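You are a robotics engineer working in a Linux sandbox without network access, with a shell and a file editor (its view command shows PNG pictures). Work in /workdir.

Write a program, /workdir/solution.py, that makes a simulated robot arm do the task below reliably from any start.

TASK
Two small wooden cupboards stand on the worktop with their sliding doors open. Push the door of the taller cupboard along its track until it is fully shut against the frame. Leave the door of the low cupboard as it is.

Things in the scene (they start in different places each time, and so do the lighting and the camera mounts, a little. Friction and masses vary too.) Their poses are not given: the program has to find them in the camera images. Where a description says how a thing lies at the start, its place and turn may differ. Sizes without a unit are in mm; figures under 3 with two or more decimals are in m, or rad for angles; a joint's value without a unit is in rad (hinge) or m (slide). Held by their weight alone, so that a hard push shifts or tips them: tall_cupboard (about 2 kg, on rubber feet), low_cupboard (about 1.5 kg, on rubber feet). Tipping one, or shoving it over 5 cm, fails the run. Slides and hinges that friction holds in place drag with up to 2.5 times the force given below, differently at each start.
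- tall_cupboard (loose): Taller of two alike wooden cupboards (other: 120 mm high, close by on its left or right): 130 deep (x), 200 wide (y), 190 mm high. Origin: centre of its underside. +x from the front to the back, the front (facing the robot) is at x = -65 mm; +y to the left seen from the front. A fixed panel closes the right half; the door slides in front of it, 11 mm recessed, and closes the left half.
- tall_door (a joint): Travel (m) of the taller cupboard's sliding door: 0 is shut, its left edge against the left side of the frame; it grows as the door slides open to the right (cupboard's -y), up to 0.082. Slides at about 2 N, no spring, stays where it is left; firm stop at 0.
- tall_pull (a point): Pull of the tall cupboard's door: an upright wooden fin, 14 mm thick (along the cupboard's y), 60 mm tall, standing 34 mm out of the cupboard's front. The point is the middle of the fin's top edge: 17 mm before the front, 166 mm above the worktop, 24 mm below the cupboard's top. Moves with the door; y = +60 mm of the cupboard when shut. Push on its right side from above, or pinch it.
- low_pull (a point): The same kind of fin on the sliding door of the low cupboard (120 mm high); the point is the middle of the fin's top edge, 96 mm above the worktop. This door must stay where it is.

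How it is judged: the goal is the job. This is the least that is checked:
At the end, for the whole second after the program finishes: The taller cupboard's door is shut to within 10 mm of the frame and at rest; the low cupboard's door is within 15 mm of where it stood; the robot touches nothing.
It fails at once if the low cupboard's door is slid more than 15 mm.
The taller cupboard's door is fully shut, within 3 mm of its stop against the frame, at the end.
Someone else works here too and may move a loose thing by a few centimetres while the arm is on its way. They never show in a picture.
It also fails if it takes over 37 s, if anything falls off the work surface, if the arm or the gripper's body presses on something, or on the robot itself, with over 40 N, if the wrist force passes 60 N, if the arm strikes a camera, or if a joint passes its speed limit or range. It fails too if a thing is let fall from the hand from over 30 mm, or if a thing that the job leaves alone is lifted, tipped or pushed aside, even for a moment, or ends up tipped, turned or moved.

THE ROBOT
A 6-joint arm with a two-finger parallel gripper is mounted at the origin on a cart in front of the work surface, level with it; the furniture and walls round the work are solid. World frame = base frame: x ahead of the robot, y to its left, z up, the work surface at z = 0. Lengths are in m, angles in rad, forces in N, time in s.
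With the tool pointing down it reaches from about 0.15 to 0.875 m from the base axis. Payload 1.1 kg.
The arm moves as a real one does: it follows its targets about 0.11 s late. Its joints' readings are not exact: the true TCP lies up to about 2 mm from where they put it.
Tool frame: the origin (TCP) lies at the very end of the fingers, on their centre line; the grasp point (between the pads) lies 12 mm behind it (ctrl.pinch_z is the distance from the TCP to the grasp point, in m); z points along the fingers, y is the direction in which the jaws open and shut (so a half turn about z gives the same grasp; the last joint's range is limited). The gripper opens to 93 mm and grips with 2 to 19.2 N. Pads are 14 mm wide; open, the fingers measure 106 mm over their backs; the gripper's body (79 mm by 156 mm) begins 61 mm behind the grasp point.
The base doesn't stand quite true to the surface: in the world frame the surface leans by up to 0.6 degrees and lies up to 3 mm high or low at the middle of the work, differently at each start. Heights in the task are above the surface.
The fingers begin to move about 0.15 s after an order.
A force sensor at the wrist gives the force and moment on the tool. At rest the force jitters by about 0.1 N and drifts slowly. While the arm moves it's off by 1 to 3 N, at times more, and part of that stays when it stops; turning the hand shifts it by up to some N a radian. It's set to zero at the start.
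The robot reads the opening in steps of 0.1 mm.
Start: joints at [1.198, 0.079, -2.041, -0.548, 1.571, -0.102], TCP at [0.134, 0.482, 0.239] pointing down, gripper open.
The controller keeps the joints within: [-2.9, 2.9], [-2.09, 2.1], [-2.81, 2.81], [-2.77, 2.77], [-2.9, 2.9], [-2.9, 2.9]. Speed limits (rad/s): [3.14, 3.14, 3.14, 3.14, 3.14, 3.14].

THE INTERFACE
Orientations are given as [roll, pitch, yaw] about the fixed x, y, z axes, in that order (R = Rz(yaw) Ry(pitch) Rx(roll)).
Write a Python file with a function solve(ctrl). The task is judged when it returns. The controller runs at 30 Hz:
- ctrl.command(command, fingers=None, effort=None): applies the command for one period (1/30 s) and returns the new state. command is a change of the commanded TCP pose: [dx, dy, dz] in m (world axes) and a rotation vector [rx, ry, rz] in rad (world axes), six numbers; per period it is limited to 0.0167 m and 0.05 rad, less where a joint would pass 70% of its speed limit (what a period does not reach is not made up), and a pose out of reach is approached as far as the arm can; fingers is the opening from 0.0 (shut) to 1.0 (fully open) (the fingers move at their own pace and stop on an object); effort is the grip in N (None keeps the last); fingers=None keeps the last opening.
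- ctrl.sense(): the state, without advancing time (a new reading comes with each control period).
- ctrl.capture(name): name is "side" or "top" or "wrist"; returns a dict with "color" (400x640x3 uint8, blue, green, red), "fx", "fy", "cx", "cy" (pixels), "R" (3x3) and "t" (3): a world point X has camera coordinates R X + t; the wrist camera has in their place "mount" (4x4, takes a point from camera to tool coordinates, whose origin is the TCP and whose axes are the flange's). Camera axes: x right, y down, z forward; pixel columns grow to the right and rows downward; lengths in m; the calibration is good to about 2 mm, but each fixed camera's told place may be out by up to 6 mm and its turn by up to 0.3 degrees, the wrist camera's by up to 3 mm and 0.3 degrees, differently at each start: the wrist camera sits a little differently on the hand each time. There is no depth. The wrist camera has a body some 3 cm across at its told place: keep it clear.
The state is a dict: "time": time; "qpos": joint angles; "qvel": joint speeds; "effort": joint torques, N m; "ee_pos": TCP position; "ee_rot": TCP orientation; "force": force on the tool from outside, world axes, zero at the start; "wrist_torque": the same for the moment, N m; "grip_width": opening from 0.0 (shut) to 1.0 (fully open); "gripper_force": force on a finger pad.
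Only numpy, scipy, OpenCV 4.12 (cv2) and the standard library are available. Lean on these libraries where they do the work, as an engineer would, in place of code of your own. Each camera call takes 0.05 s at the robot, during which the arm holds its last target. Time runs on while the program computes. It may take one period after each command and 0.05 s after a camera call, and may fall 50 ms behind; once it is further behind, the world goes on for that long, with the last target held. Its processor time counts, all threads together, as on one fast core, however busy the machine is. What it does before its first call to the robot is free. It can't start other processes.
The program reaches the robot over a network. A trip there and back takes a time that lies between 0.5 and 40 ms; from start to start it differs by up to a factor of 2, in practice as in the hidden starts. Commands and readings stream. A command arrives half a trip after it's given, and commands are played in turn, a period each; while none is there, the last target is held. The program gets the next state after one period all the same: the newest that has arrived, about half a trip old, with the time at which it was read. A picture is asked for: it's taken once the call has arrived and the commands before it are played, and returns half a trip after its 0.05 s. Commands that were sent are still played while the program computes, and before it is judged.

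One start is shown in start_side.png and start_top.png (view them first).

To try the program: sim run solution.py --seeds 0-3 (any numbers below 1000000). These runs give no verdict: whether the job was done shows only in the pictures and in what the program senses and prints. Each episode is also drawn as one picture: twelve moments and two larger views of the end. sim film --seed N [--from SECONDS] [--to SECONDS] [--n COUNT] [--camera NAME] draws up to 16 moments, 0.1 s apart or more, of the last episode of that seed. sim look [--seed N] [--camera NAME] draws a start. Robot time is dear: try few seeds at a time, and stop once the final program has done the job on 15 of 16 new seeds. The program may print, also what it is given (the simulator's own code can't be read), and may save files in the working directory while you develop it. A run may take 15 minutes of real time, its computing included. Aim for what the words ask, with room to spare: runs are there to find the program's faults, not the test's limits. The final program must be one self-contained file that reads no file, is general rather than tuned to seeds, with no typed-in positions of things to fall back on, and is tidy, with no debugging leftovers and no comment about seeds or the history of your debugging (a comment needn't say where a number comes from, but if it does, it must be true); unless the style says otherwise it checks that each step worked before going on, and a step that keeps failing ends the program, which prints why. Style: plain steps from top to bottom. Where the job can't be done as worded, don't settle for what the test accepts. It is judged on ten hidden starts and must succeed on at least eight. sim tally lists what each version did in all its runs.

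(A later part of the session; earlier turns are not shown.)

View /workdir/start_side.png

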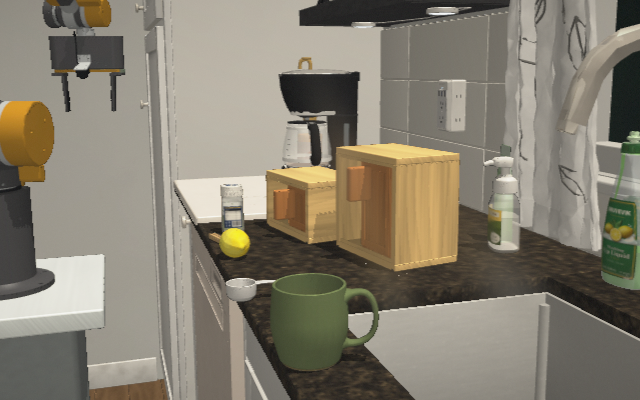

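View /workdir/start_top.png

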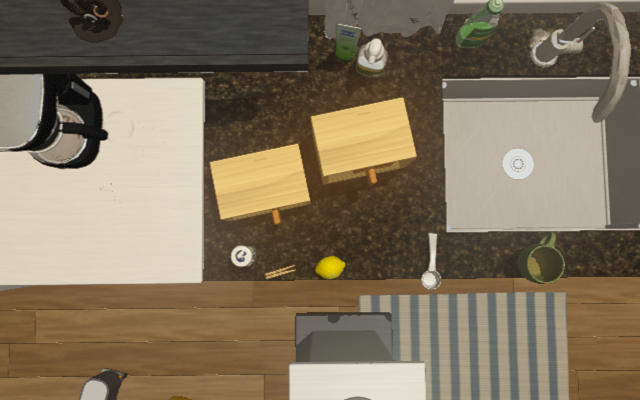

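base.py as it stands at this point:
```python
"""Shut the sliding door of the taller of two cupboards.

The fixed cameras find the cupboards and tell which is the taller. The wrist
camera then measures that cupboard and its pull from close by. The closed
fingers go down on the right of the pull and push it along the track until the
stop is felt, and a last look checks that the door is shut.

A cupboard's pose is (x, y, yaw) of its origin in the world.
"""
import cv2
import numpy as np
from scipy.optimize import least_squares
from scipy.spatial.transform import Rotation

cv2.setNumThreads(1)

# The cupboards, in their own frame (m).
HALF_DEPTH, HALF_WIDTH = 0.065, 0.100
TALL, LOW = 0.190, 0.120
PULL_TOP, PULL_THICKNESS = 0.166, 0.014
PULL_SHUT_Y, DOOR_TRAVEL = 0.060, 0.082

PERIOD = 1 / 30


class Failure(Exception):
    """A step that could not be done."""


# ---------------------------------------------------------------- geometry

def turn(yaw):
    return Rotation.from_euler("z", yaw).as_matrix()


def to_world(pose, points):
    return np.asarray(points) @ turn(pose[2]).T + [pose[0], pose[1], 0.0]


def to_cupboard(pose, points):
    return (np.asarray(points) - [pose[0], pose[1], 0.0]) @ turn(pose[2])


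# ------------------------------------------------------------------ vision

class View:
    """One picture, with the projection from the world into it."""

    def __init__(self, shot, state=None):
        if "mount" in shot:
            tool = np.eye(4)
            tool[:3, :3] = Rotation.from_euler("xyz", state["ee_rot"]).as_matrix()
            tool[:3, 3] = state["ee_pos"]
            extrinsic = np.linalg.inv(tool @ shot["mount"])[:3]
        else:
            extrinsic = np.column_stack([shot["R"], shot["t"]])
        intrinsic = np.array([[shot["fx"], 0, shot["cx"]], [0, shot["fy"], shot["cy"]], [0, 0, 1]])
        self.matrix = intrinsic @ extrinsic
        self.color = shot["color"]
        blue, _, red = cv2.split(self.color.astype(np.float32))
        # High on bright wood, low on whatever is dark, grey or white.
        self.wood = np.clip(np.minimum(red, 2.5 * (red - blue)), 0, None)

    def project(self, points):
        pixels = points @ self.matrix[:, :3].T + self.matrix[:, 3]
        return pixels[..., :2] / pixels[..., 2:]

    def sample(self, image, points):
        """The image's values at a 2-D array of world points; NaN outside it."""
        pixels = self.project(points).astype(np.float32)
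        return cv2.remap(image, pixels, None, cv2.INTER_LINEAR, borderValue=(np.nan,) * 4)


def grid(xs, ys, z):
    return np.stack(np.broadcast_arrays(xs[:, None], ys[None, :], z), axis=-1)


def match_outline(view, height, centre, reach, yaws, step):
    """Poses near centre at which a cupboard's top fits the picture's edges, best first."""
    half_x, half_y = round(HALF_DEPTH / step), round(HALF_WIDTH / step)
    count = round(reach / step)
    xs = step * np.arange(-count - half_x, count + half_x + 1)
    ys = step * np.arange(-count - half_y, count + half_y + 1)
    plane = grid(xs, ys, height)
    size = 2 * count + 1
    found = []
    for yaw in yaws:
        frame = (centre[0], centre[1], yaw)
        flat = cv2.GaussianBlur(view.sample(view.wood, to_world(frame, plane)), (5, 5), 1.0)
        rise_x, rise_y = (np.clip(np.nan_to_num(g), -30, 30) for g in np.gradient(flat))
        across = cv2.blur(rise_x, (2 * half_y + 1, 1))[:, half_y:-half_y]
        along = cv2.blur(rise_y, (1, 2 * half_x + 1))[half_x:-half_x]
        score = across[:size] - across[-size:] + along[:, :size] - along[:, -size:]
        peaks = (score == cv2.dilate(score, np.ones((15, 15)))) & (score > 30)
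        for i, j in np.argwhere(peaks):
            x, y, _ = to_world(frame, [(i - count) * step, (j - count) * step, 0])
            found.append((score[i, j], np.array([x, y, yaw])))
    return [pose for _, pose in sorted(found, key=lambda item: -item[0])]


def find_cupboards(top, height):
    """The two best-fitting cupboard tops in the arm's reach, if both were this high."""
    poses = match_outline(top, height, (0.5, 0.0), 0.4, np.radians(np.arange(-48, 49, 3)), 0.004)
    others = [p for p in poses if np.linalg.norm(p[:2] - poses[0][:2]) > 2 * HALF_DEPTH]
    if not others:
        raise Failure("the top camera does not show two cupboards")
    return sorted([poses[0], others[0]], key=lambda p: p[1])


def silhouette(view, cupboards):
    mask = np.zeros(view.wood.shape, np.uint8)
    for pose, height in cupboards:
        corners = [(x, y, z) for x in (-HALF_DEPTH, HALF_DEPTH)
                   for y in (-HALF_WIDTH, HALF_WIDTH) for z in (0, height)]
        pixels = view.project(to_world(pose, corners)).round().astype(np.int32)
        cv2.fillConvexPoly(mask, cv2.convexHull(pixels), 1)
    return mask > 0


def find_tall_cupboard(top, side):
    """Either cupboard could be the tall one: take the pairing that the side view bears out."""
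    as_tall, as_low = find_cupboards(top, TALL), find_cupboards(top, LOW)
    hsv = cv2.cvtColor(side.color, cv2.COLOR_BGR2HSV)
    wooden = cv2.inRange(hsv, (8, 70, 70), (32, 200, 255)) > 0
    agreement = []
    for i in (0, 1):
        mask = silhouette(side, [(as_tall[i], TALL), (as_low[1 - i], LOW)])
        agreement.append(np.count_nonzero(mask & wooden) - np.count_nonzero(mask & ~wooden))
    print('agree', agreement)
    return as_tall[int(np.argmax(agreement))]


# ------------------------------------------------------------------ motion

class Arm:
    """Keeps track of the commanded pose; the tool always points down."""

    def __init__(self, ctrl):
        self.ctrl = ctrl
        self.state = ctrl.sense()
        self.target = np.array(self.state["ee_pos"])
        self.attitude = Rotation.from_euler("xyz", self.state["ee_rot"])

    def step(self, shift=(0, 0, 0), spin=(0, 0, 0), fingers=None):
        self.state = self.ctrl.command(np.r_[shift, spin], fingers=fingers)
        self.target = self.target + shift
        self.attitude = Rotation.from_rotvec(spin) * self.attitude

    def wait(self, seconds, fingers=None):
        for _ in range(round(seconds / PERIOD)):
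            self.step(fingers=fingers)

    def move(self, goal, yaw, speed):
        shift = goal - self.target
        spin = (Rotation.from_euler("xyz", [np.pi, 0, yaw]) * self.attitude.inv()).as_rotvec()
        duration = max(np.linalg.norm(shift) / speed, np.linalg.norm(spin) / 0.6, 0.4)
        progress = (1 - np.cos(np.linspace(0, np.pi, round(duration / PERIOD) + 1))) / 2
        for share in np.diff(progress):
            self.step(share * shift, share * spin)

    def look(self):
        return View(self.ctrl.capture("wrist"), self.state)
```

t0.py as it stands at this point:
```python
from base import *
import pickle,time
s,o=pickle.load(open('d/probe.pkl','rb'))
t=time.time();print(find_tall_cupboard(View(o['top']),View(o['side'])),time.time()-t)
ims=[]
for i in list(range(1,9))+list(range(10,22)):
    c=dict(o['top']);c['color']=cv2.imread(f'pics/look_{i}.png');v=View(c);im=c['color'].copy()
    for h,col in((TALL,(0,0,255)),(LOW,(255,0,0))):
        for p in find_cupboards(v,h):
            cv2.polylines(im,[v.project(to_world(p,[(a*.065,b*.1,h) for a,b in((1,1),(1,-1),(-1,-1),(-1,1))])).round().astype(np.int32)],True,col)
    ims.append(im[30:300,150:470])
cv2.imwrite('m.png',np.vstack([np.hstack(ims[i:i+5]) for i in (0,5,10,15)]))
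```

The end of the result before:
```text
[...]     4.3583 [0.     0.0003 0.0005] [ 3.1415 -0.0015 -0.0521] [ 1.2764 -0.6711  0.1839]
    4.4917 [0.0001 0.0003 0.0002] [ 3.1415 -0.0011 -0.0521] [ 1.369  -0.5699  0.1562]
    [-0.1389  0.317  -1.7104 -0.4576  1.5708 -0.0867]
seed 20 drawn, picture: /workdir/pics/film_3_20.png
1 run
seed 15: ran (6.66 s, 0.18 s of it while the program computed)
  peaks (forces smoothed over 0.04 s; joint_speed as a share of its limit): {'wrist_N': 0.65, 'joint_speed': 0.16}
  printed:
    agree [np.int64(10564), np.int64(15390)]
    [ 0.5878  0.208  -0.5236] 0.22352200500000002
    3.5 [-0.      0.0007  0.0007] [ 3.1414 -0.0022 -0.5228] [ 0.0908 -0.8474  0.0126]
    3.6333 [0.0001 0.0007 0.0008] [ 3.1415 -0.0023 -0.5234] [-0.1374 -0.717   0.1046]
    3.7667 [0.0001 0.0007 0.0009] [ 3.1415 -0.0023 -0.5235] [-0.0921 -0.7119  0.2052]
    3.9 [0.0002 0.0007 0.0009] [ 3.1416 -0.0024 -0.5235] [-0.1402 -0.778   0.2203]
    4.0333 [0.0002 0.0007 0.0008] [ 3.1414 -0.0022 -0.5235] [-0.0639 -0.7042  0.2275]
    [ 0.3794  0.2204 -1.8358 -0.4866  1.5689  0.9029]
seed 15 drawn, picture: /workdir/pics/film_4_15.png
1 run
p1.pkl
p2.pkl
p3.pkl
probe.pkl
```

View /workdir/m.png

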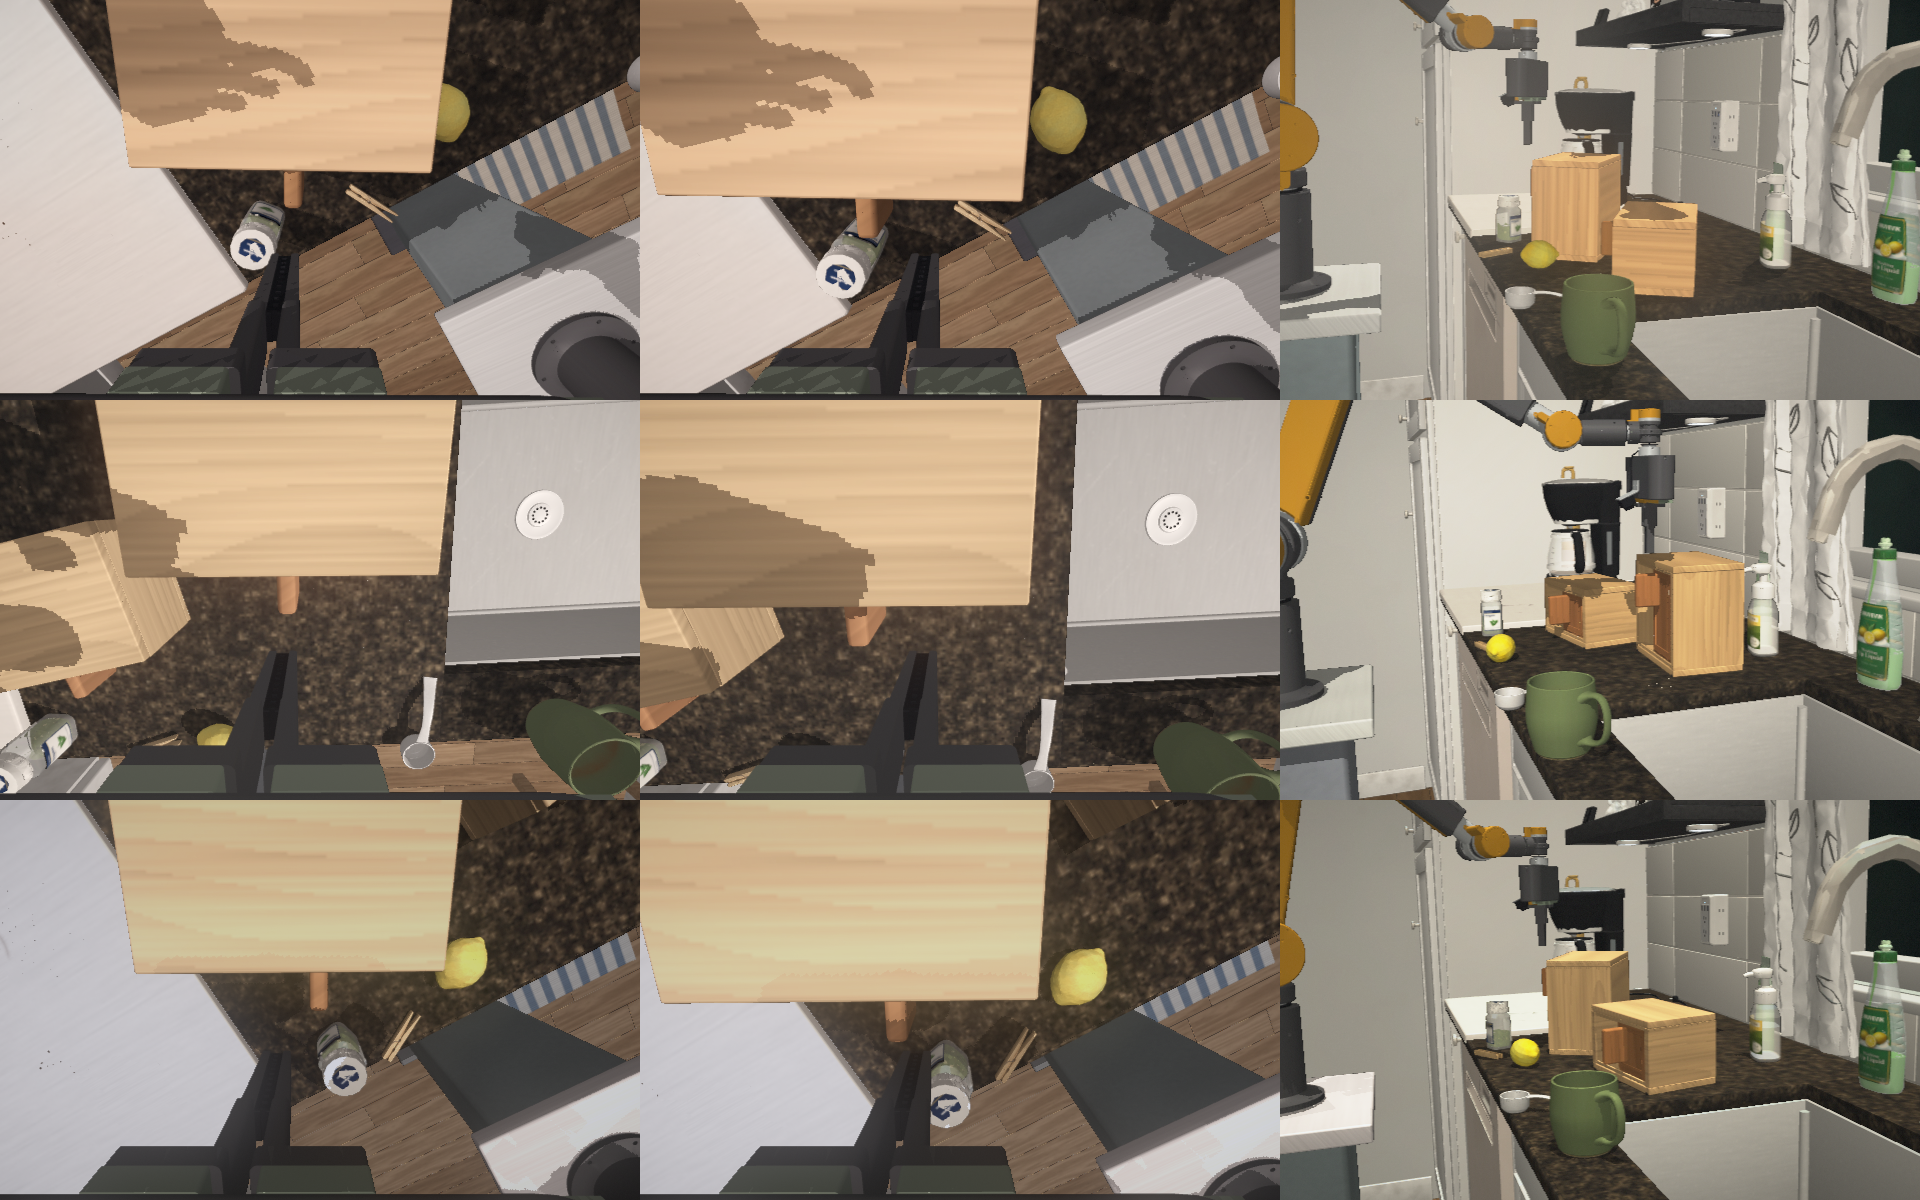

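```bash
cd /workdir; cat > t1.py <<'E'
from base import *
import pickle
o=pickle.load(open('d/p2.pkl','rb'))
v=View(o['s1']);st=o['w1'][1]
p=st['ee_pos']
xs=np.arange(-.08,.12,.0004);zs=np.arange(.2,-.02,-.0004)
P=np.stack(np.broadcast_arrays(p[0]+xs[None,:],p[1],p[2]+zs[:,None]),-1)
a=np.nan_to_num(v.sample(v.color.astype(np.float32),P)).astype(np.uint8)
for z in range(0,200,20): cv2.line(a,(0,int((200-z)/.4)),(15,int((200-z)/.4)),(0,0,255))
for x in range(0,200,20): cv2.line(a,(int(x/.4),530),(int(x/.4),550),(0,0,255))
b=cv2.resize(cv2.convertScaleAbs(o['w1'][0]['color'][235:400,200:365],alpha=2.5),(550,550))
c=cv2.resize(o['top']['color'][:100,250:350],(550,550))
cv2.imwrite('m.png',np.hstack([a[:550],b,c]))
t,s=View(o['top']),View(o['side'])
cv2.imwrite('m2.png',np.hstack([t.color,s.color]))
E
python3 t1.py
```

View /workdir/m.png

View /workdir/m2.png

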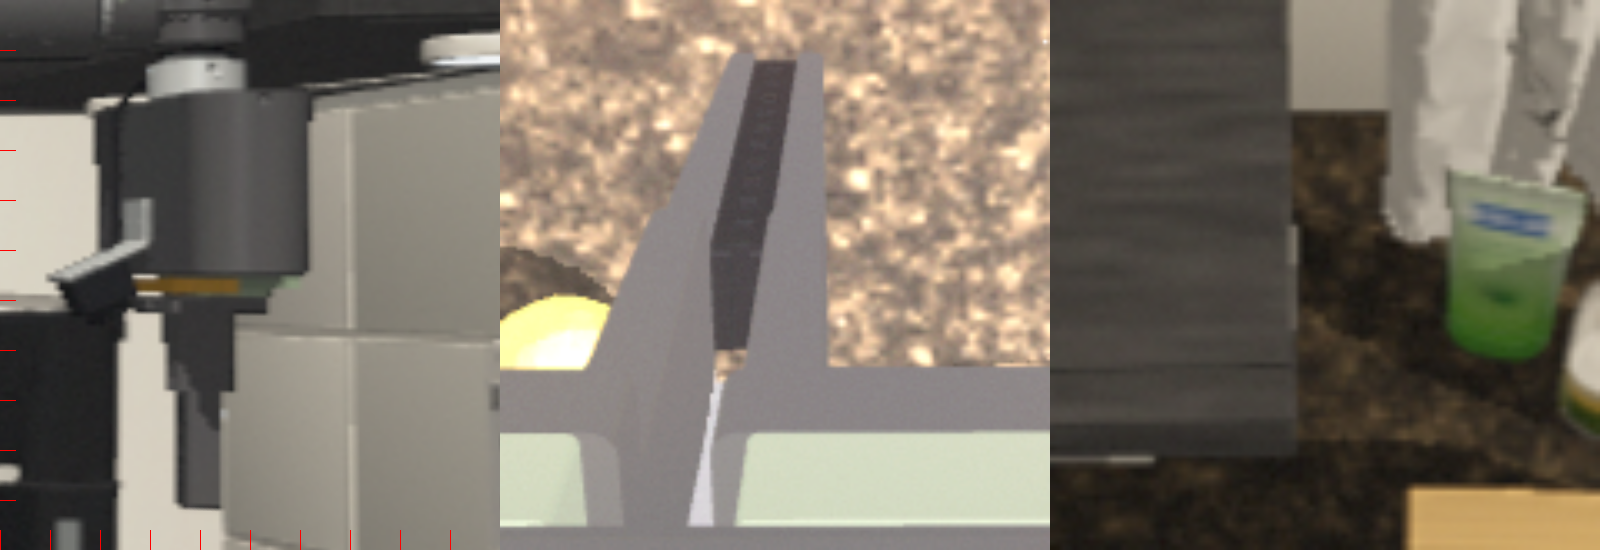

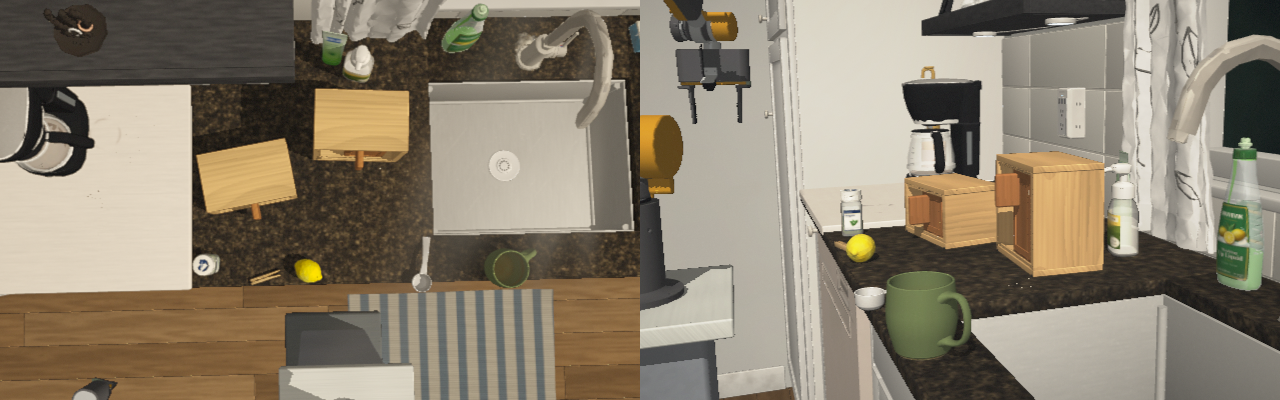

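```bash
cd /workdir; python3 - <<'E'
s=open('base.py').read()
s=s.replace("""        self.color = shot["color"]
        blue, _, red = cv2.split(self.color.astype(np.float32))
""","""        self.eye = -extrinsic[:, :3].T @ extrinsic[:, 3]
        self.color = shot["color"]
        blue, green, red = cv2.split(self.color.astype(np.float32))
""").replace("""0, None)

    def project""","""0, None)
        # High on the pull, which is redder than the cupboard, in light or in shade.
        self.redness = (red - green) / (red + 40)

    def project""")
s=s.replace("    print('agree', agreement)\n","")
s=s.replace("from scipy.optimize","from scipy.ndimage import gaussian_filter1d, uniform_filter1d\nfrom scipy.optimize")
s=s.replace('''# ------------------------------------------------------------------ motion
''','''def edge_points(view, pose, start, end, outward):
    """World points of the sharpest change in the picture near one edge of the top."""
    offsets = np.arange(-0.010, 0.010, 0.0002)
    line = np.linspace(start, end, 40)
    points = to_world(pose, line[:, None] + offsets[None, :, None] * np.array(outward))
    profiles = view.sample(view.wood, points)
    seen = np.isfinite(profiles).all(axis=1)
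    fall = -gaussian_filter1d(profiles[seen], 3, axis=1, order=1, mode="nearest")
    return points[seen][np.arange(len(fall)), np.abs(fall).argmax(axis=1)]


def measure_cupboard(view, guess):
    """Pose and height of the tall cupboard's top, from its front and side edges."""
    yaws = guess[2] + np.radians(np.arange(-21, 22, 1.5))
    matches = match_outline(view, TALL, guess, 0.075, yaws, 0.003)
    if not matches:
        return None
    pose = matches[0]
    d, w = HALF_DEPTH, HALF_WIDTH
    edges = [((-d, -0.95 * w, TALL), (-d, 0.95 * w, TALL), (-1, 0, 0), d),
             ((-0.95 * d, w, TALL), (0.4 * d, w, TALL), (0, 1, 0), w),
             ((-0.95 * d, -w, TALL), (0.4 * d, -w, TALL), (0, -1, 0), w)]
    rays = [edge_points(view, pose, *edge[:3]) - view.eye for edge in edges]

    def misfits(fit):
        scale = (fit[3] - view.eye[2]) / (TALL - view.eye[2])
        return [to_cupboard(fit, view.eye + scale * ray) @ outward - distance
                for ray, (_, _, outward, distance) in zip(rays, edges)]

    fit = np.r_[pose, TALL]
    for tolerance in (0.002, 0.0005):
        fit = least_squares(lambda f: np.concatenate(misfits(f)), fit, loss="cauchy",
                            f_scale=tolerance, x_scale=[1, 1, 10, 1]).x
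    support = [np.count_nonzero(np.abs(m) < 0.001) for m in misfits(fit)]
    print('   fit', fit, support, pose)
    if min(support) < 10 or abs(fit[3] - TALL) > 0.015:
        return None
    return fit[:3], fit[3]


def measure_door(view, pose, height):
    """How far the door is open, from the pull's left edge (the camera looks from its right)."""
    step = 0.0002
    ys = np.arange(PULL_SHUT_Y - DOOR_TRAVEL - 0.025, PULL_SHUT_Y + 0.025, step)
    xs = -HALF_DEPTH - np.linspace(0.014, 0.030, 16)
    points = to_world(pose, grid(xs, ys, height - TALL + PULL_TOP))
    redness = view.sample(view.redness, points).mean(axis=0)
    width = round(PULL_THICKNESS / step)
    band = uniform_filter1d(redness, width)
    contrast = band[:-width] - band[width:]
    rough = int(np.argmax(contrast)) + width // 2
    near = slice(rough - width // 4, rough + width // 4)
    fall = -gaussian_filter1d(redness, 3, order=1)
    left_edge = ys[near][np.argmax(fall[near])]
    print('   door', contrast.max(), ys[rough], left_edge)
    if not contrast.max() > 0.04:
        return None
    return PULL_SHUT_Y + PULL_THICKNESS / 2 - left_edge


# ------------------------------------------------------------------ motion
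''')
open('base.py','w').write(s)
E
cat > t2.py <<'E'
from base import *
import pickle,time
np.set_printoptions(precision=4,suppress=True)
r=[]
for i in (1,2,3):
    o=pickle.load(open(f'd/p{i}.pkl','rb'));row=[]
    for k in('w1','w2'):
        v=View(*o[k]);t=time.time();m=measure_cupboard(v,o['pose']+[.02,-.03,.1])
        if m is None: print('none');m=(o['pose'],.19)
        p,h=m;g=measure_door(v,p,h);print(i,k,g,time.time()-t)
        for z,im in((h,v.color.astype(np.float32)),(h-.024,np.dstack([v.redness*700]*3))):
            a=np.nan_to_num(v.sample(im,to_world(p,grid(np.arange(.03,-.11,-.0005),np.arange(.12,-.12,-.0005),z)))).clip(0,255).astype(np.uint8)
            if z==h: cv2.rectangle(a,(40,-5),(440,190),(255,0,0))
            else: c=int((.12-(.06-g))/.0005);cv2.rectangle(a,(c-14,190),(c+14,258),(0,0,255))
            row.append(a)
    r.append(np.hstack(row))
cv2.imwrite('m.png',np.vstack(r))
E
python3 t2.py
```

View /workdir/m.png

```text
   fit [ 0.5288  0.1759 -0.5417  0.1827] [np.int64(40), np.int64(40), np.int64(38)] [ 0.5301  0.1742 -0.5545]
   door 0.1360139 0.00019999999999970736 -2.914335439641036e-16
1 w1 0.0670000000000003 0.03293347358703613
   fit [ 0.5911  0.1846 -0.544   0.3534] [np.int64(40), np.int64(0), np.int64(40)] [ 0.5317  0.1768 -0.5545]
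none
   door 0.14181054 0.005599999999999675 0.005599999999999675
1 w2 0.06140000000000033 0.02334737777709961
   fit [ 0.7015 -0.0321 -0.0434  0.1907] [np.int64(38), np.int64(38), np.int64(40)] [ 0.7014 -0.0325 -0.0047]
   door 0.09448309 0.006199999999999671 0.005999999999999672
2 w1 0.06100000000000033 0.022862672805786133
   fit [ 0.7526  0.0053 -0.0442  0.3523] [np.int64(40), np.int64(0), np.int64(40)] [ 0.7041 -0.034  -0.0833]
none
   door 0.11966653 0.01139999999999964 0.01139999999999964
2 w2 0.055600000000000364 0.023397445678710938
   fit [ 0.5892  0.2094 -0.5149  0.1877] [np.int64(40), np.int64(40), np.int64(39)] [ 0.5916  0.2108 -0.5021]
   door 0.12018622 -0.012000000000000219 -0.012600000000000215
3 w1 0.07960000000000023 0.024675369262695312
   fit [ 0.5898  0.2091 -0.5128  0.1891] [np.int64(40), np.int64(2), np.int64(40)] [ 0.5894  0.2061 -0.5283]
none
   door 0.11355441 -0.01180000000000022 -0.012200000000000218
3 w2 0.07920000000000021 0.022526979446411133
```

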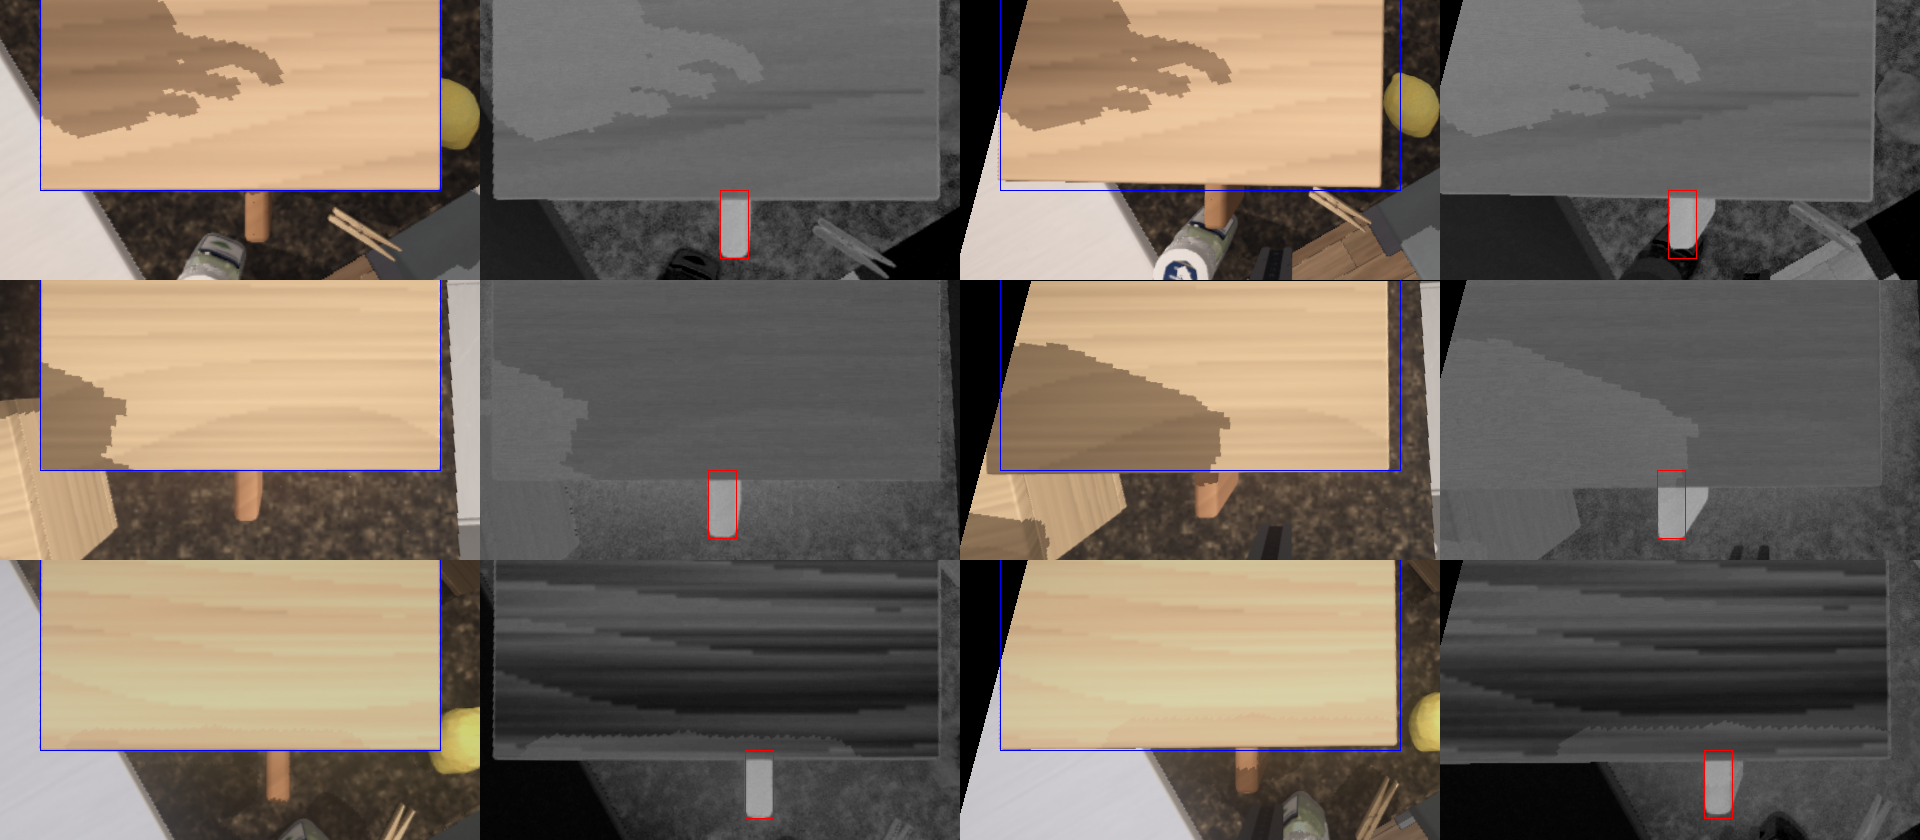

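```bash
cd /workdir; cat > solution.py <<'E'
"""Shut the sliding door of the taller of two cupboards.

The fixed cameras find the cupboards and tell which is the taller. The wrist
camera then measures that cupboard and its pull from close by. The closed
fingers go down on the right of the pull and push it along the track until the
stop is felt, and a last look checks that the door is shut.

A cupboard's pose is (x, y, yaw) of its origin in the world. Units: m, rad, N, s.
"""
import cv2
import numpy as np
from scipy.ndimage import gaussian_filter1d, uniform_filter1d
from scipy.optimize import least_squares
from scipy.spatial.transform import Rotation

cv2.setNumThreads(1)

# The cupboards, in their own frame.
HALF_DEPTH, HALF_WIDTH = 0.065, 0.100
TALL, LOW = 0.190, 0.120
PULL_BELOW_TOP, PULL_THICKNESS = 0.024, 0.014
PULL_SHUT_Y, DOOR_TRAVEL = 0.060, 0.082

# Where the fingertips go, in the tall cupboard's frame.
FINGER_X = -HALF_DEPTH - 0.021      # clear of the front, still on the pull
LOOK_Z = 0.250                      # the wrist camera sees both side edges
CHECK_Z = 0.205                     # just above the cupboard's top
PUSH_BELOW_TOP = 0.041              # only the narrow end of the fingers is below the top
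TOUCH_OFFSET = 0.014                # from the pull's middle to the TCP when they touch
SIDE_CLEARANCE = 0.012              # between fingers and pull on the way down

# Forces.
BUMP_FORCE = 5.0                    # on the way down
STOP_RISE = 2.5                     # over the door's drag
PUSH_LIMIT = 8.5                    # over the greatest drag, under what tips the cupboard

SHUT_TOLERANCE = 0.002
LAST_START = 26.0                   # no new attempt after this time
PERIOD = 1 / 30


class Failure(Exception):
    """A step that did not work."""


# ---------------------------------------------------------------- geometry

def turn(yaw):
    return Rotation.from_euler("z", yaw).as_matrix()


def to_world(pose, points):
    return np.asarray(points) @ turn(pose[2]).T + [pose[0], pose[1], 0.0]


def to_cupboard(pose, points):
    return (np.asarray(points) - [pose[0], pose[1], 0.0]) @ turn(pose[2])


def grid(xs, ys, z):
    return np.stack(np.broadcast_arrays(xs[:, None], ys[None, :], z), axis=-1)


# ------------------------------------------------------------------ vision

class View:
    """One picture, with the projection from the world into it."""

    def __init__(self, shot, state=None):
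        if "mount" in shot:
            tool = np.eye(4)
            tool[:3, :3] = Rotation.from_euler("xyz", state["ee_rot"]).as_matrix()
            tool[:3, 3] = state["ee_pos"]
            extrinsic = np.linalg.inv(tool @ shot["mount"])[:3]
        else:
            extrinsic = np.column_stack([shot["R"], shot["t"]])
        intrinsic = np.array([[shot["fx"], 0, shot["cx"]], [0, shot["fy"], shot["cy"]], [0, 0, 1]])
        self.matrix = intrinsic @ extrinsic
        self.eye = -extrinsic[:, :3].T @ extrinsic[:, 3]
        self.color = shot["color"]
        blue, green, red = cv2.split(self.color.astype(np.float32))
        # High on wood, low on whatever is dark, grey or white.
        self.wood = np.clip(np.minimum(red, 2.5 * (red - blue)), 0, None)
        # High on the pull, which is redder than the cupboard in light and in shade.
        self.redness = (red - green) / (red + 40)

    def project(self, points):
        pixels = points @ self.matrix[:, :3].T + self.matrix[:, 3]
        return pixels[..., :2] / pixels[..., 2:]

    def sample(self, image, points):
        """The image's values at a 2-D array of world points; NaN outside the picture."""
        pixels = self.project(points).astype(np.float32)
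        return cv2.remap(image, pixels, None, cv2.INTER_LINEAR, borderValue=(np.nan,) * 4)


def match_outline(view, height, centre, reach, yaws, step):
    """Poses near centre at which a cupboard's top fits the picture's edges, best first."""
    half_x, half_y = round(HALF_DEPTH / step), round(HALF_WIDTH / step)
    count = round(reach / step)
    size = 2 * count + 1
    plane = grid(step * np.arange(-count - half_x, count + half_x + 1),
                 step * np.arange(-count - half_y, count + half_y + 1), height)
    found = []
    for yaw in yaws:
        frame = (centre[0], centre[1], yaw)
        flat = cv2.GaussianBlur(view.sample(view.wood, to_world(frame, plane)), (5, 5), 1.0)
        rise_x, rise_y = (40 * np.tanh(np.nan_to_num(g) / 40) for g in np.gradient(flat))
        across = cv2.blur(rise_x, (2 * half_y + 1, 1))[:, half_y:-half_y]
        along = cv2.blur(rise_y, (1, 2 * half_x + 1))[half_x:-half_x]
        score = across[:size] - across[-size:] + along[:, :size] - along[:, -size:]
        peaks = (score == cv2.dilate(score, np.ones((15, 15)))) & (score > 25)
        for i, j in np.argwhere(peaks):
            x, y, _ = to_world(frame, [(i - count) * step, (j - count) * step, 0])
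            found.append((score[i, j], np.array([x, y, yaw])))
    return [pose for _, pose in sorted(found, key=lambda item: -item[0])]


def find_cupboards(top, height):
    """The two cupboards within the arm's reach, right one first, if both were this high."""
    poses = match_outline(top, height, (0.5, 0.0), 0.4, np.radians(np.arange(-48, 49, 3)), 0.004)
    others = [p for p in poses if np.linalg.norm(p[:2] - poses[0][:2]) > 2 * HALF_DEPTH]
    if not others:
        raise Failure("the top camera does not show two cupboards")
    return sorted([poses[0], others[0]], key=lambda p: p[1])


def silhouette(view, cupboards):
    mask = np.zeros(view.wood.shape, np.uint8)
    for pose, height in cupboards:
        corners = [(x, y, z) for x in (-HALF_DEPTH, HALF_DEPTH)
                   for y in (-HALF_WIDTH, HALF_WIDTH) for z in (0, height)]
        pixels = view.project(to_world(pose, corners)).round().astype(np.int32)
        cv2.fillConvexPoly(mask, cv2.convexHull(pixels), 1)
    return mask > 0


def find_tall_cupboard(top, side):
    """Either cupboard could be the tall one: take the pairing that the side view bears out."""
    as_tall, as_low = find_cupboards(top, TALL), find_cupboards(top, LOW)
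    hsv = cv2.cvtColor(side.color, cv2.COLOR_BGR2HSV)
    wooden = cv2.inRange(hsv, (8, 70, 70), (32, 200, 255)) > 0
    agreement = []
    for i in (0, 1):
        mask = silhouette(side, [(as_tall[i], TALL), (as_low[1 - i], LOW)])
        agreement.append(np.count_nonzero(mask & wooden) - np.count_nonzero(mask & ~wooden))
    return as_tall[int(np.argmax(agreement))]


def edge_points(view, pose, height, edge):
    """World points of the sharpest change in the picture near one edge of the top."""
    start, end, outward = edge
    line = np.linspace((*start, height), (*end, height), 40)
    offsets = np.arange(-0.010, 0.010, 0.0002)[:, None] * (*outward, 0)
    points = to_world(pose, line[:, None] + offsets)
    profiles = view.sample(view.wood, points)
    seen = np.isfinite(profiles).all(axis=1)
    change = np.abs(gaussian_filter1d(profiles[seen], 3, axis=1, order=1, mode="nearest"))
    return points[seen][np.arange(len(change)), change.argmax(axis=1)]


def edge_distances(pose, points, edge):
    start, _, outward = edge
    return (to_cupboard(pose, points)[:, :2] - start) @ outward


# The stretches of the top's edges that the wrist camera sees: start, end, outward direction.
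FRONT_EDGE = ((-HALF_DEPTH, -0.095), (-HALF_DEPTH, 0.095), (-1, 0))
LEFT_EDGE = ((-0.062, HALF_WIDTH), (0.025, HALF_WIDTH), (0, 1))
RIGHT_EDGE = ((-0.062, -HALF_WIDTH), (0.025, -HALF_WIDTH), (0, -1))


def fit_top(view, pose, height, tolerance):
    """Pose and height that best fit the edges, and the fewest points that agree on any edge."""
    edges = (FRONT_EDGE, LEFT_EDGE, RIGHT_EDGE)
    rays = [edge_points(view, pose, height, edge) - view.eye for edge in edges]

    def misfits(fit):
        scale = (fit[3] - view.eye[2]) / (height - view.eye[2])
        return [edge_distances(fit, view.eye + scale * ray, edge) for ray, edge in zip(rays, edges)]

    fit = least_squares(lambda f: np.concatenate(misfits(f)), np.r_[pose, height], loss="cauchy",
                        f_scale=tolerance, x_scale=[1, 1, 10, 1]).x
    return fit[:3], fit[3], min(np.count_nonzero(np.abs(m) < 2 * tolerance) for m in misfits(fit))


def measure_cupboard(view, guess):
    """Pose and height of the tall cupboard, which may have been moved since the guess."""
    yaws = guess[2] + np.radians(np.arange(-21, 22, 1.5))
    matches = match_outline(view, TALL, guess, 0.075, yaws, 0.003)
    if not matches:
        raise Failure("the wrist camera does not show the cupboard")
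    pose, height = matches[0], TALL
    for tolerance in (0.002, 0.0005):
        pose, height, support = fit_top(view, pose, height, tolerance)
        if support < 8 or abs(height - TALL) > 0.015:
            raise Failure("the edges in the wrist picture do not fit the tall cupboard")
    return pose, height


def measure_door(view, pose, height):
    """How far the door is open, from the pull's left edge (the camera is on its right)."""
    step = 0.0002
    xs = -HALF_DEPTH - np.linspace(0.014, 0.030, 16)
    ys = np.arange(PULL_SHUT_Y - DOOR_TRAVEL - 0.020, PULL_SHUT_Y + 0.030, step)
    points = to_world(pose, grid(xs, ys, height - PULL_BELOW_TOP))
    redness = view.sample(view.redness, points).mean(axis=0)
    width = round(PULL_THICKNESS / step)
    band = uniform_filter1d(redness, width)
    contrast = np.nan_to_num(band[:-width] - band[width:])
    if contrast.max() < 0.035:
        raise Failure("the wrist camera does not show the pull")
    rough = int(np.argmax(contrast)) + width // 2
    near = slice(rough - width // 4, rough + width // 4)
    left_edge = ys[near][np.argmin(gaussian_filter1d(redness, 3, order=1)[near])]
    return PULL_SHUT_Y + PULL_THICKNESS / 2 - left_edge


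# ------------------------------------------------------------------ motion

class Arm:
    """Keeps track of the commanded pose; the tool always points down."""

    def __init__(self, ctrl):
        self.ctrl = ctrl
        self.state = ctrl.sense()
        self.target = np.array(self.state["ee_pos"])
        self.attitude = Rotation.from_euler("xyz", self.state["ee_rot"])

    def step(self, shift=(0, 0, 0), spin=(0, 0, 0), fingers=None):
        self.state = self.ctrl.command(np.r_[shift, spin], fingers=fingers)
        self.target = self.target + shift
        self.attitude = Rotation.from_rotvec(spin) * self.attitude

    def settle(self):
        """Come to rest and return the force that is read there."""
        forces = []
        for _ in range(10):
            self.step()
            forces.append(self.state["force"])
        return np.mean(forces[-4:], axis=0)

    def move(self, pose, point, speed, free_force=None):
        """Move smoothly to a point of the cupboard's frame; with free_force, stop on a bump."""
        shift = to_world(pose, point) - self.target
        spin = (Rotation.from_euler("xyz", [np.pi, 0, pose[2]]) * self.attitude.inv()).as_rotvec()
        duration = max(np.linalg.norm(shift) / speed, np.linalg.norm(spin) / 0.6, 0.3)
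        progress = (1 - np.cos(np.linspace(0, np.pi, round(duration / PERIOD) + 1))) / 2
        for share in np.diff(progress):
            self.step(share * shift, share * spin)
            if free_force is not None and np.linalg.norm(self.state["force"] - free_force) > BUMP_FORCE:
                raise Failure("the fingers bumped into something")

    def rise(self):
        """Go straight up to the height for looking."""
        pose = (*self.target[:2], self.attitude.as_euler("xyz")[2])
        self.move(pose, (0, 0, LOOK_Z), 0.12)

    def look(self):
        self.settle()
        return View(self.ctrl.capture("wrist"), self.state)


# ------------------------------------------------------------------- steps

def beside_pull(opening):
    """The y at which the fingers pass the pull on its right."""
    return PULL_SHUT_Y - opening - TOUCH_OFFSET - SIDE_CLEARANCE


def survey(arm, pose, y):
    """Look from above the track: the cupboard's pose and height, and the door's opening."""
    arm.move(pose, (FINGER_X, y, LOOK_Z), 0.2)
    view = arm.look()
    pose, height = measure_cupboard(view, pose)
    return pose, height, measure_door(view, pose, height)


def lower_fingers(arm, pose, height, opening):
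    """Go down beside the pull, checking just above the cupboard that it has not been moved."""
    y = beside_pull(opening)
    arm.move(pose, (FINGER_X, y, CHECK_Z), 0.1)
    view = arm.look()
    front = edge_distances(pose, edge_points(view, pose, height, FRONT_EDGE), FRONT_EDGE)
    if np.count_nonzero(np.abs(front) < 0.003) < 20 or abs(measure_door(view, pose, height) - opening) > 0.004:
        raise Failure("the cupboard is no longer where it was measured")
    arm.move(pose, (FINGER_X, y, height - PUSH_BELOW_TOP), 0.05, free_force=arm.state["force"])


def push_door(arm, pose):
    """Push along the track, creeping at the end, until the force rises over the door's drag."""
    left = turn(pose[2])[:, 1]
    free_force = arm.settle()
    sliding = []
    while True:
        to_go = PULL_SHUT_Y - TOUCH_OFFSET - to_cupboard(pose, arm.target)[1]
        force = (free_force - arm.state["force"]) @ left
        sliding.append(force)
        drag = np.median(sliding[-30:])
        if force > PUSH_LIMIT or (to_go < 0.006 and force > max(drag, 2.0) + STOP_RISE):
            break
        if to_go < -0.010:
            break
        speed = np.interp(to_go, (0.007, 0.020), (0.006, 0.030))
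        arm.step(speed * PERIOD * left)


def withdraw(arm, pose):
    """Back off from the pull, then go up."""
    arm.move(pose, to_cupboard(pose, arm.target) - (0, 0.008, 0), 0.03)
    arm.rise()


def solve(ctrl):
    arm = Arm(ctrl)
    try:
        pose = find_tall_cupboard(View(ctrl.capture("top")), View(ctrl.capture("side")))
    except Failure as failure:
        print(f"Giving up: {failure}.")
        return
    arm.step(fingers=0.0)

    while arm.state["time"] < LAST_START:
        try:
            pose, height, opening = survey(arm, pose, -0.010)
            lower_fingers(arm, pose, height, opening)
            push_door(arm, pose)
            withdraw(arm, pose)
            pose, height, opening = survey(arm, pose, 0.030)
            if opening > SHUT_TOLERANCE:
                raise Failure(f"the door is still {1000 * opening:.1f} mm open")
            print(f"The door is shut (measured opening {1000 * opening:.1f} mm).")
            return
        except Failure as failure:
            print(f"Attempt failed: {failure}.")
            arm.rise()
    print("Giving up: no time is left for another attempt.")
E
cat > dbg_tail.py <<'E'

import pickle,os
_solve=solve;LOG=dict(steps=[],views=[],marks=[])
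def _wrap(name):
    f=globals()[name]
    def g(*a):
        t=LOG['steps'][-1][0] if LOG['steps'] else 0
        LOG['marks'].append((name,len(LOG['steps']),[x for x in a if isinstance(x,(np.ndarray,float))]))
        r=f(*a)
        if r is not None: print(' ',name,round(t,1),r)
        return r
    globals()[name]=g
for n in('find_tall_cupboard','measure_cupboard','measure_door','lower_fingers','push_door','withdraw'):_wrap(n)
_step=Arm.step
def _s(self,*a,**k):
    _step(self,*a,**k);s=self.state;LOG['steps'].append(np.r_[s['time'],self.target,s['ee_pos'],s['force']])
Arm.step=_s
_init=View.__init__
def _i(self,shot,state=None):
    LOG['views'].append((shot,state));_init(self,shot,state)
View.__init__=_i
def solve(ctrl):
    np.set_printoptions(precision=4,suppress=True)
    for v in LOG.values(): v.clear()
    _solve(ctrl)
    n='r/%03d.pkl'%len(os.listdir('r'));print(n);pickle.dump(LOG,open(n,'wb'))
E
cat > plot.py <<'E'
import sys,pickle,numpy as np,cv2
from solution import *
rows=[]
for n in sys.argv[1:]:
    L=pickle.load(open(f'r/{int(n):03d}.pkl','rb'));S=np.array(L['steps'])
    m={k:(i,a) for k,i,a in L['marks'][::-1]}
    i0,i1,i2=m['lower_fingers'][0],m['push_door'][0],m['withdraw'][0];pose=m['push_door'][1][0]
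    F=(S[:,7:]-S[i1+8,7:])@turn(pose[2]);T=to_cupboard(pose,S[:,1:4]);P=to_cupboard(pose,S[:,4:7])
    im=np.full((300,640,3),255,np.uint8);r=np.arange(i0,min(i2+30,len(S)))
    for f in range(-2,13,2):cv2.line(im,(0,250-f*20),(640,250-f*20),(200,200,200));cv2.putText(im,str(f),(0,250-f*20),0,.4,0)
    for y,c in((-F[:,1],(0,0,255)),(F[:,0],(0,160,0)),(F[:,2],(255,0,0)),(P[:,1]*100+5,(0,0,0))):
        cv2.polylines(im,[np.c_[(r-i0)*640/len(r),250-y[r]*20].astype(np.int32)],False,c)
    print(n,'stop: target y %.1f, tcp y %.1f, F at stop %.1f peak %.1f drag %.1f'%(T[i2-1,1]*1e3,P[i2-1:i2+10,1].max()*1e3,-F[i2-1,1],-F[i1:i2+20,1].min(),-np.median(F[i1+30:i2,1])))
    rows.append(np.hstack([im,L['views'][3][0]['color'][:300],L['views'][-1][0]['color'][:300]]))
cv2.imwrite('m.png',np.vstack(rows))
E
mkdir -p r; cat solution.py dbg_tail.py > dbg.py; sim run dbg.py --seeds 20; sim run dbg.py --seeds 11;  python3 plot.py 0 1
```

View /workdir/m.png

```text
seed 20: ran (15.2 s, 0.17 s of it while the program computed)
  peaks (forces smoothed over 0.04 s; joint_speed as a share of its limit): {'wrist_N': 6.72, 'joint_speed': 0.23}
  printed:
      find_tall_cupboard 0 [ 0.7023 -0.0386 -0.0524]
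      measure_cupboard 4.2 (array([ 0.7016, -0.0321, -0.045 ]), np.float64(0.1907961334231965))
      measure_door 4.2 0.0612000000000003
      measure_door 5.1 0.0616000000000003
      measure_cupboard 13.8 (array([ 0.7005, -0.0251, -0.0852]), np.float64(0.19018543854796893))
      measure_door 13.8 0.0004000000000006776
    The door is shut (measured opening 0.4 mm).
    r/000.pkl
seed 20 drawn, picture: /workdir/pics/film_5_20.png
1 run
seed 11: ran (15.1 s, 0.18 s of it while the program computed)
  peaks (forces smoothed over 0.04 s; joint_speed as a share of its limit): {'wrist_N': 7.51, 'joint_speed': 0.16}
  printed:
      find_tall_cupboard 0 [ 0.5246  0.1706 -0.5236]
      measure_cupboard 3.7 (array([ 0.5288,  0.1759, -0.5415]), np.float64(0.18268818508860943))
      measure_door 3.7 0.06700000000000027
      measure_door 4.6 0.06720000000000026
      measure_cupboard 13.7 (array([ 0.5305,  0.182 , -0.5787]), np.float64(0.18296913123963968))
      measure_door 13.7 0.0004000000000006776
    The door is shut (measured opening 0.4 mm).
    r/001.pkl
seed 11 drawn, picture: /workdir/pics/film_6_11.png
1 run
0 stop: target y 56.1, tcp y 55.9, F at stop 5.1 peak 5.2 drag 4.2
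1 stop: target y 56.1, tcp y 56.1, F at stop 6.4 peak 6.8 drag 4.9
```

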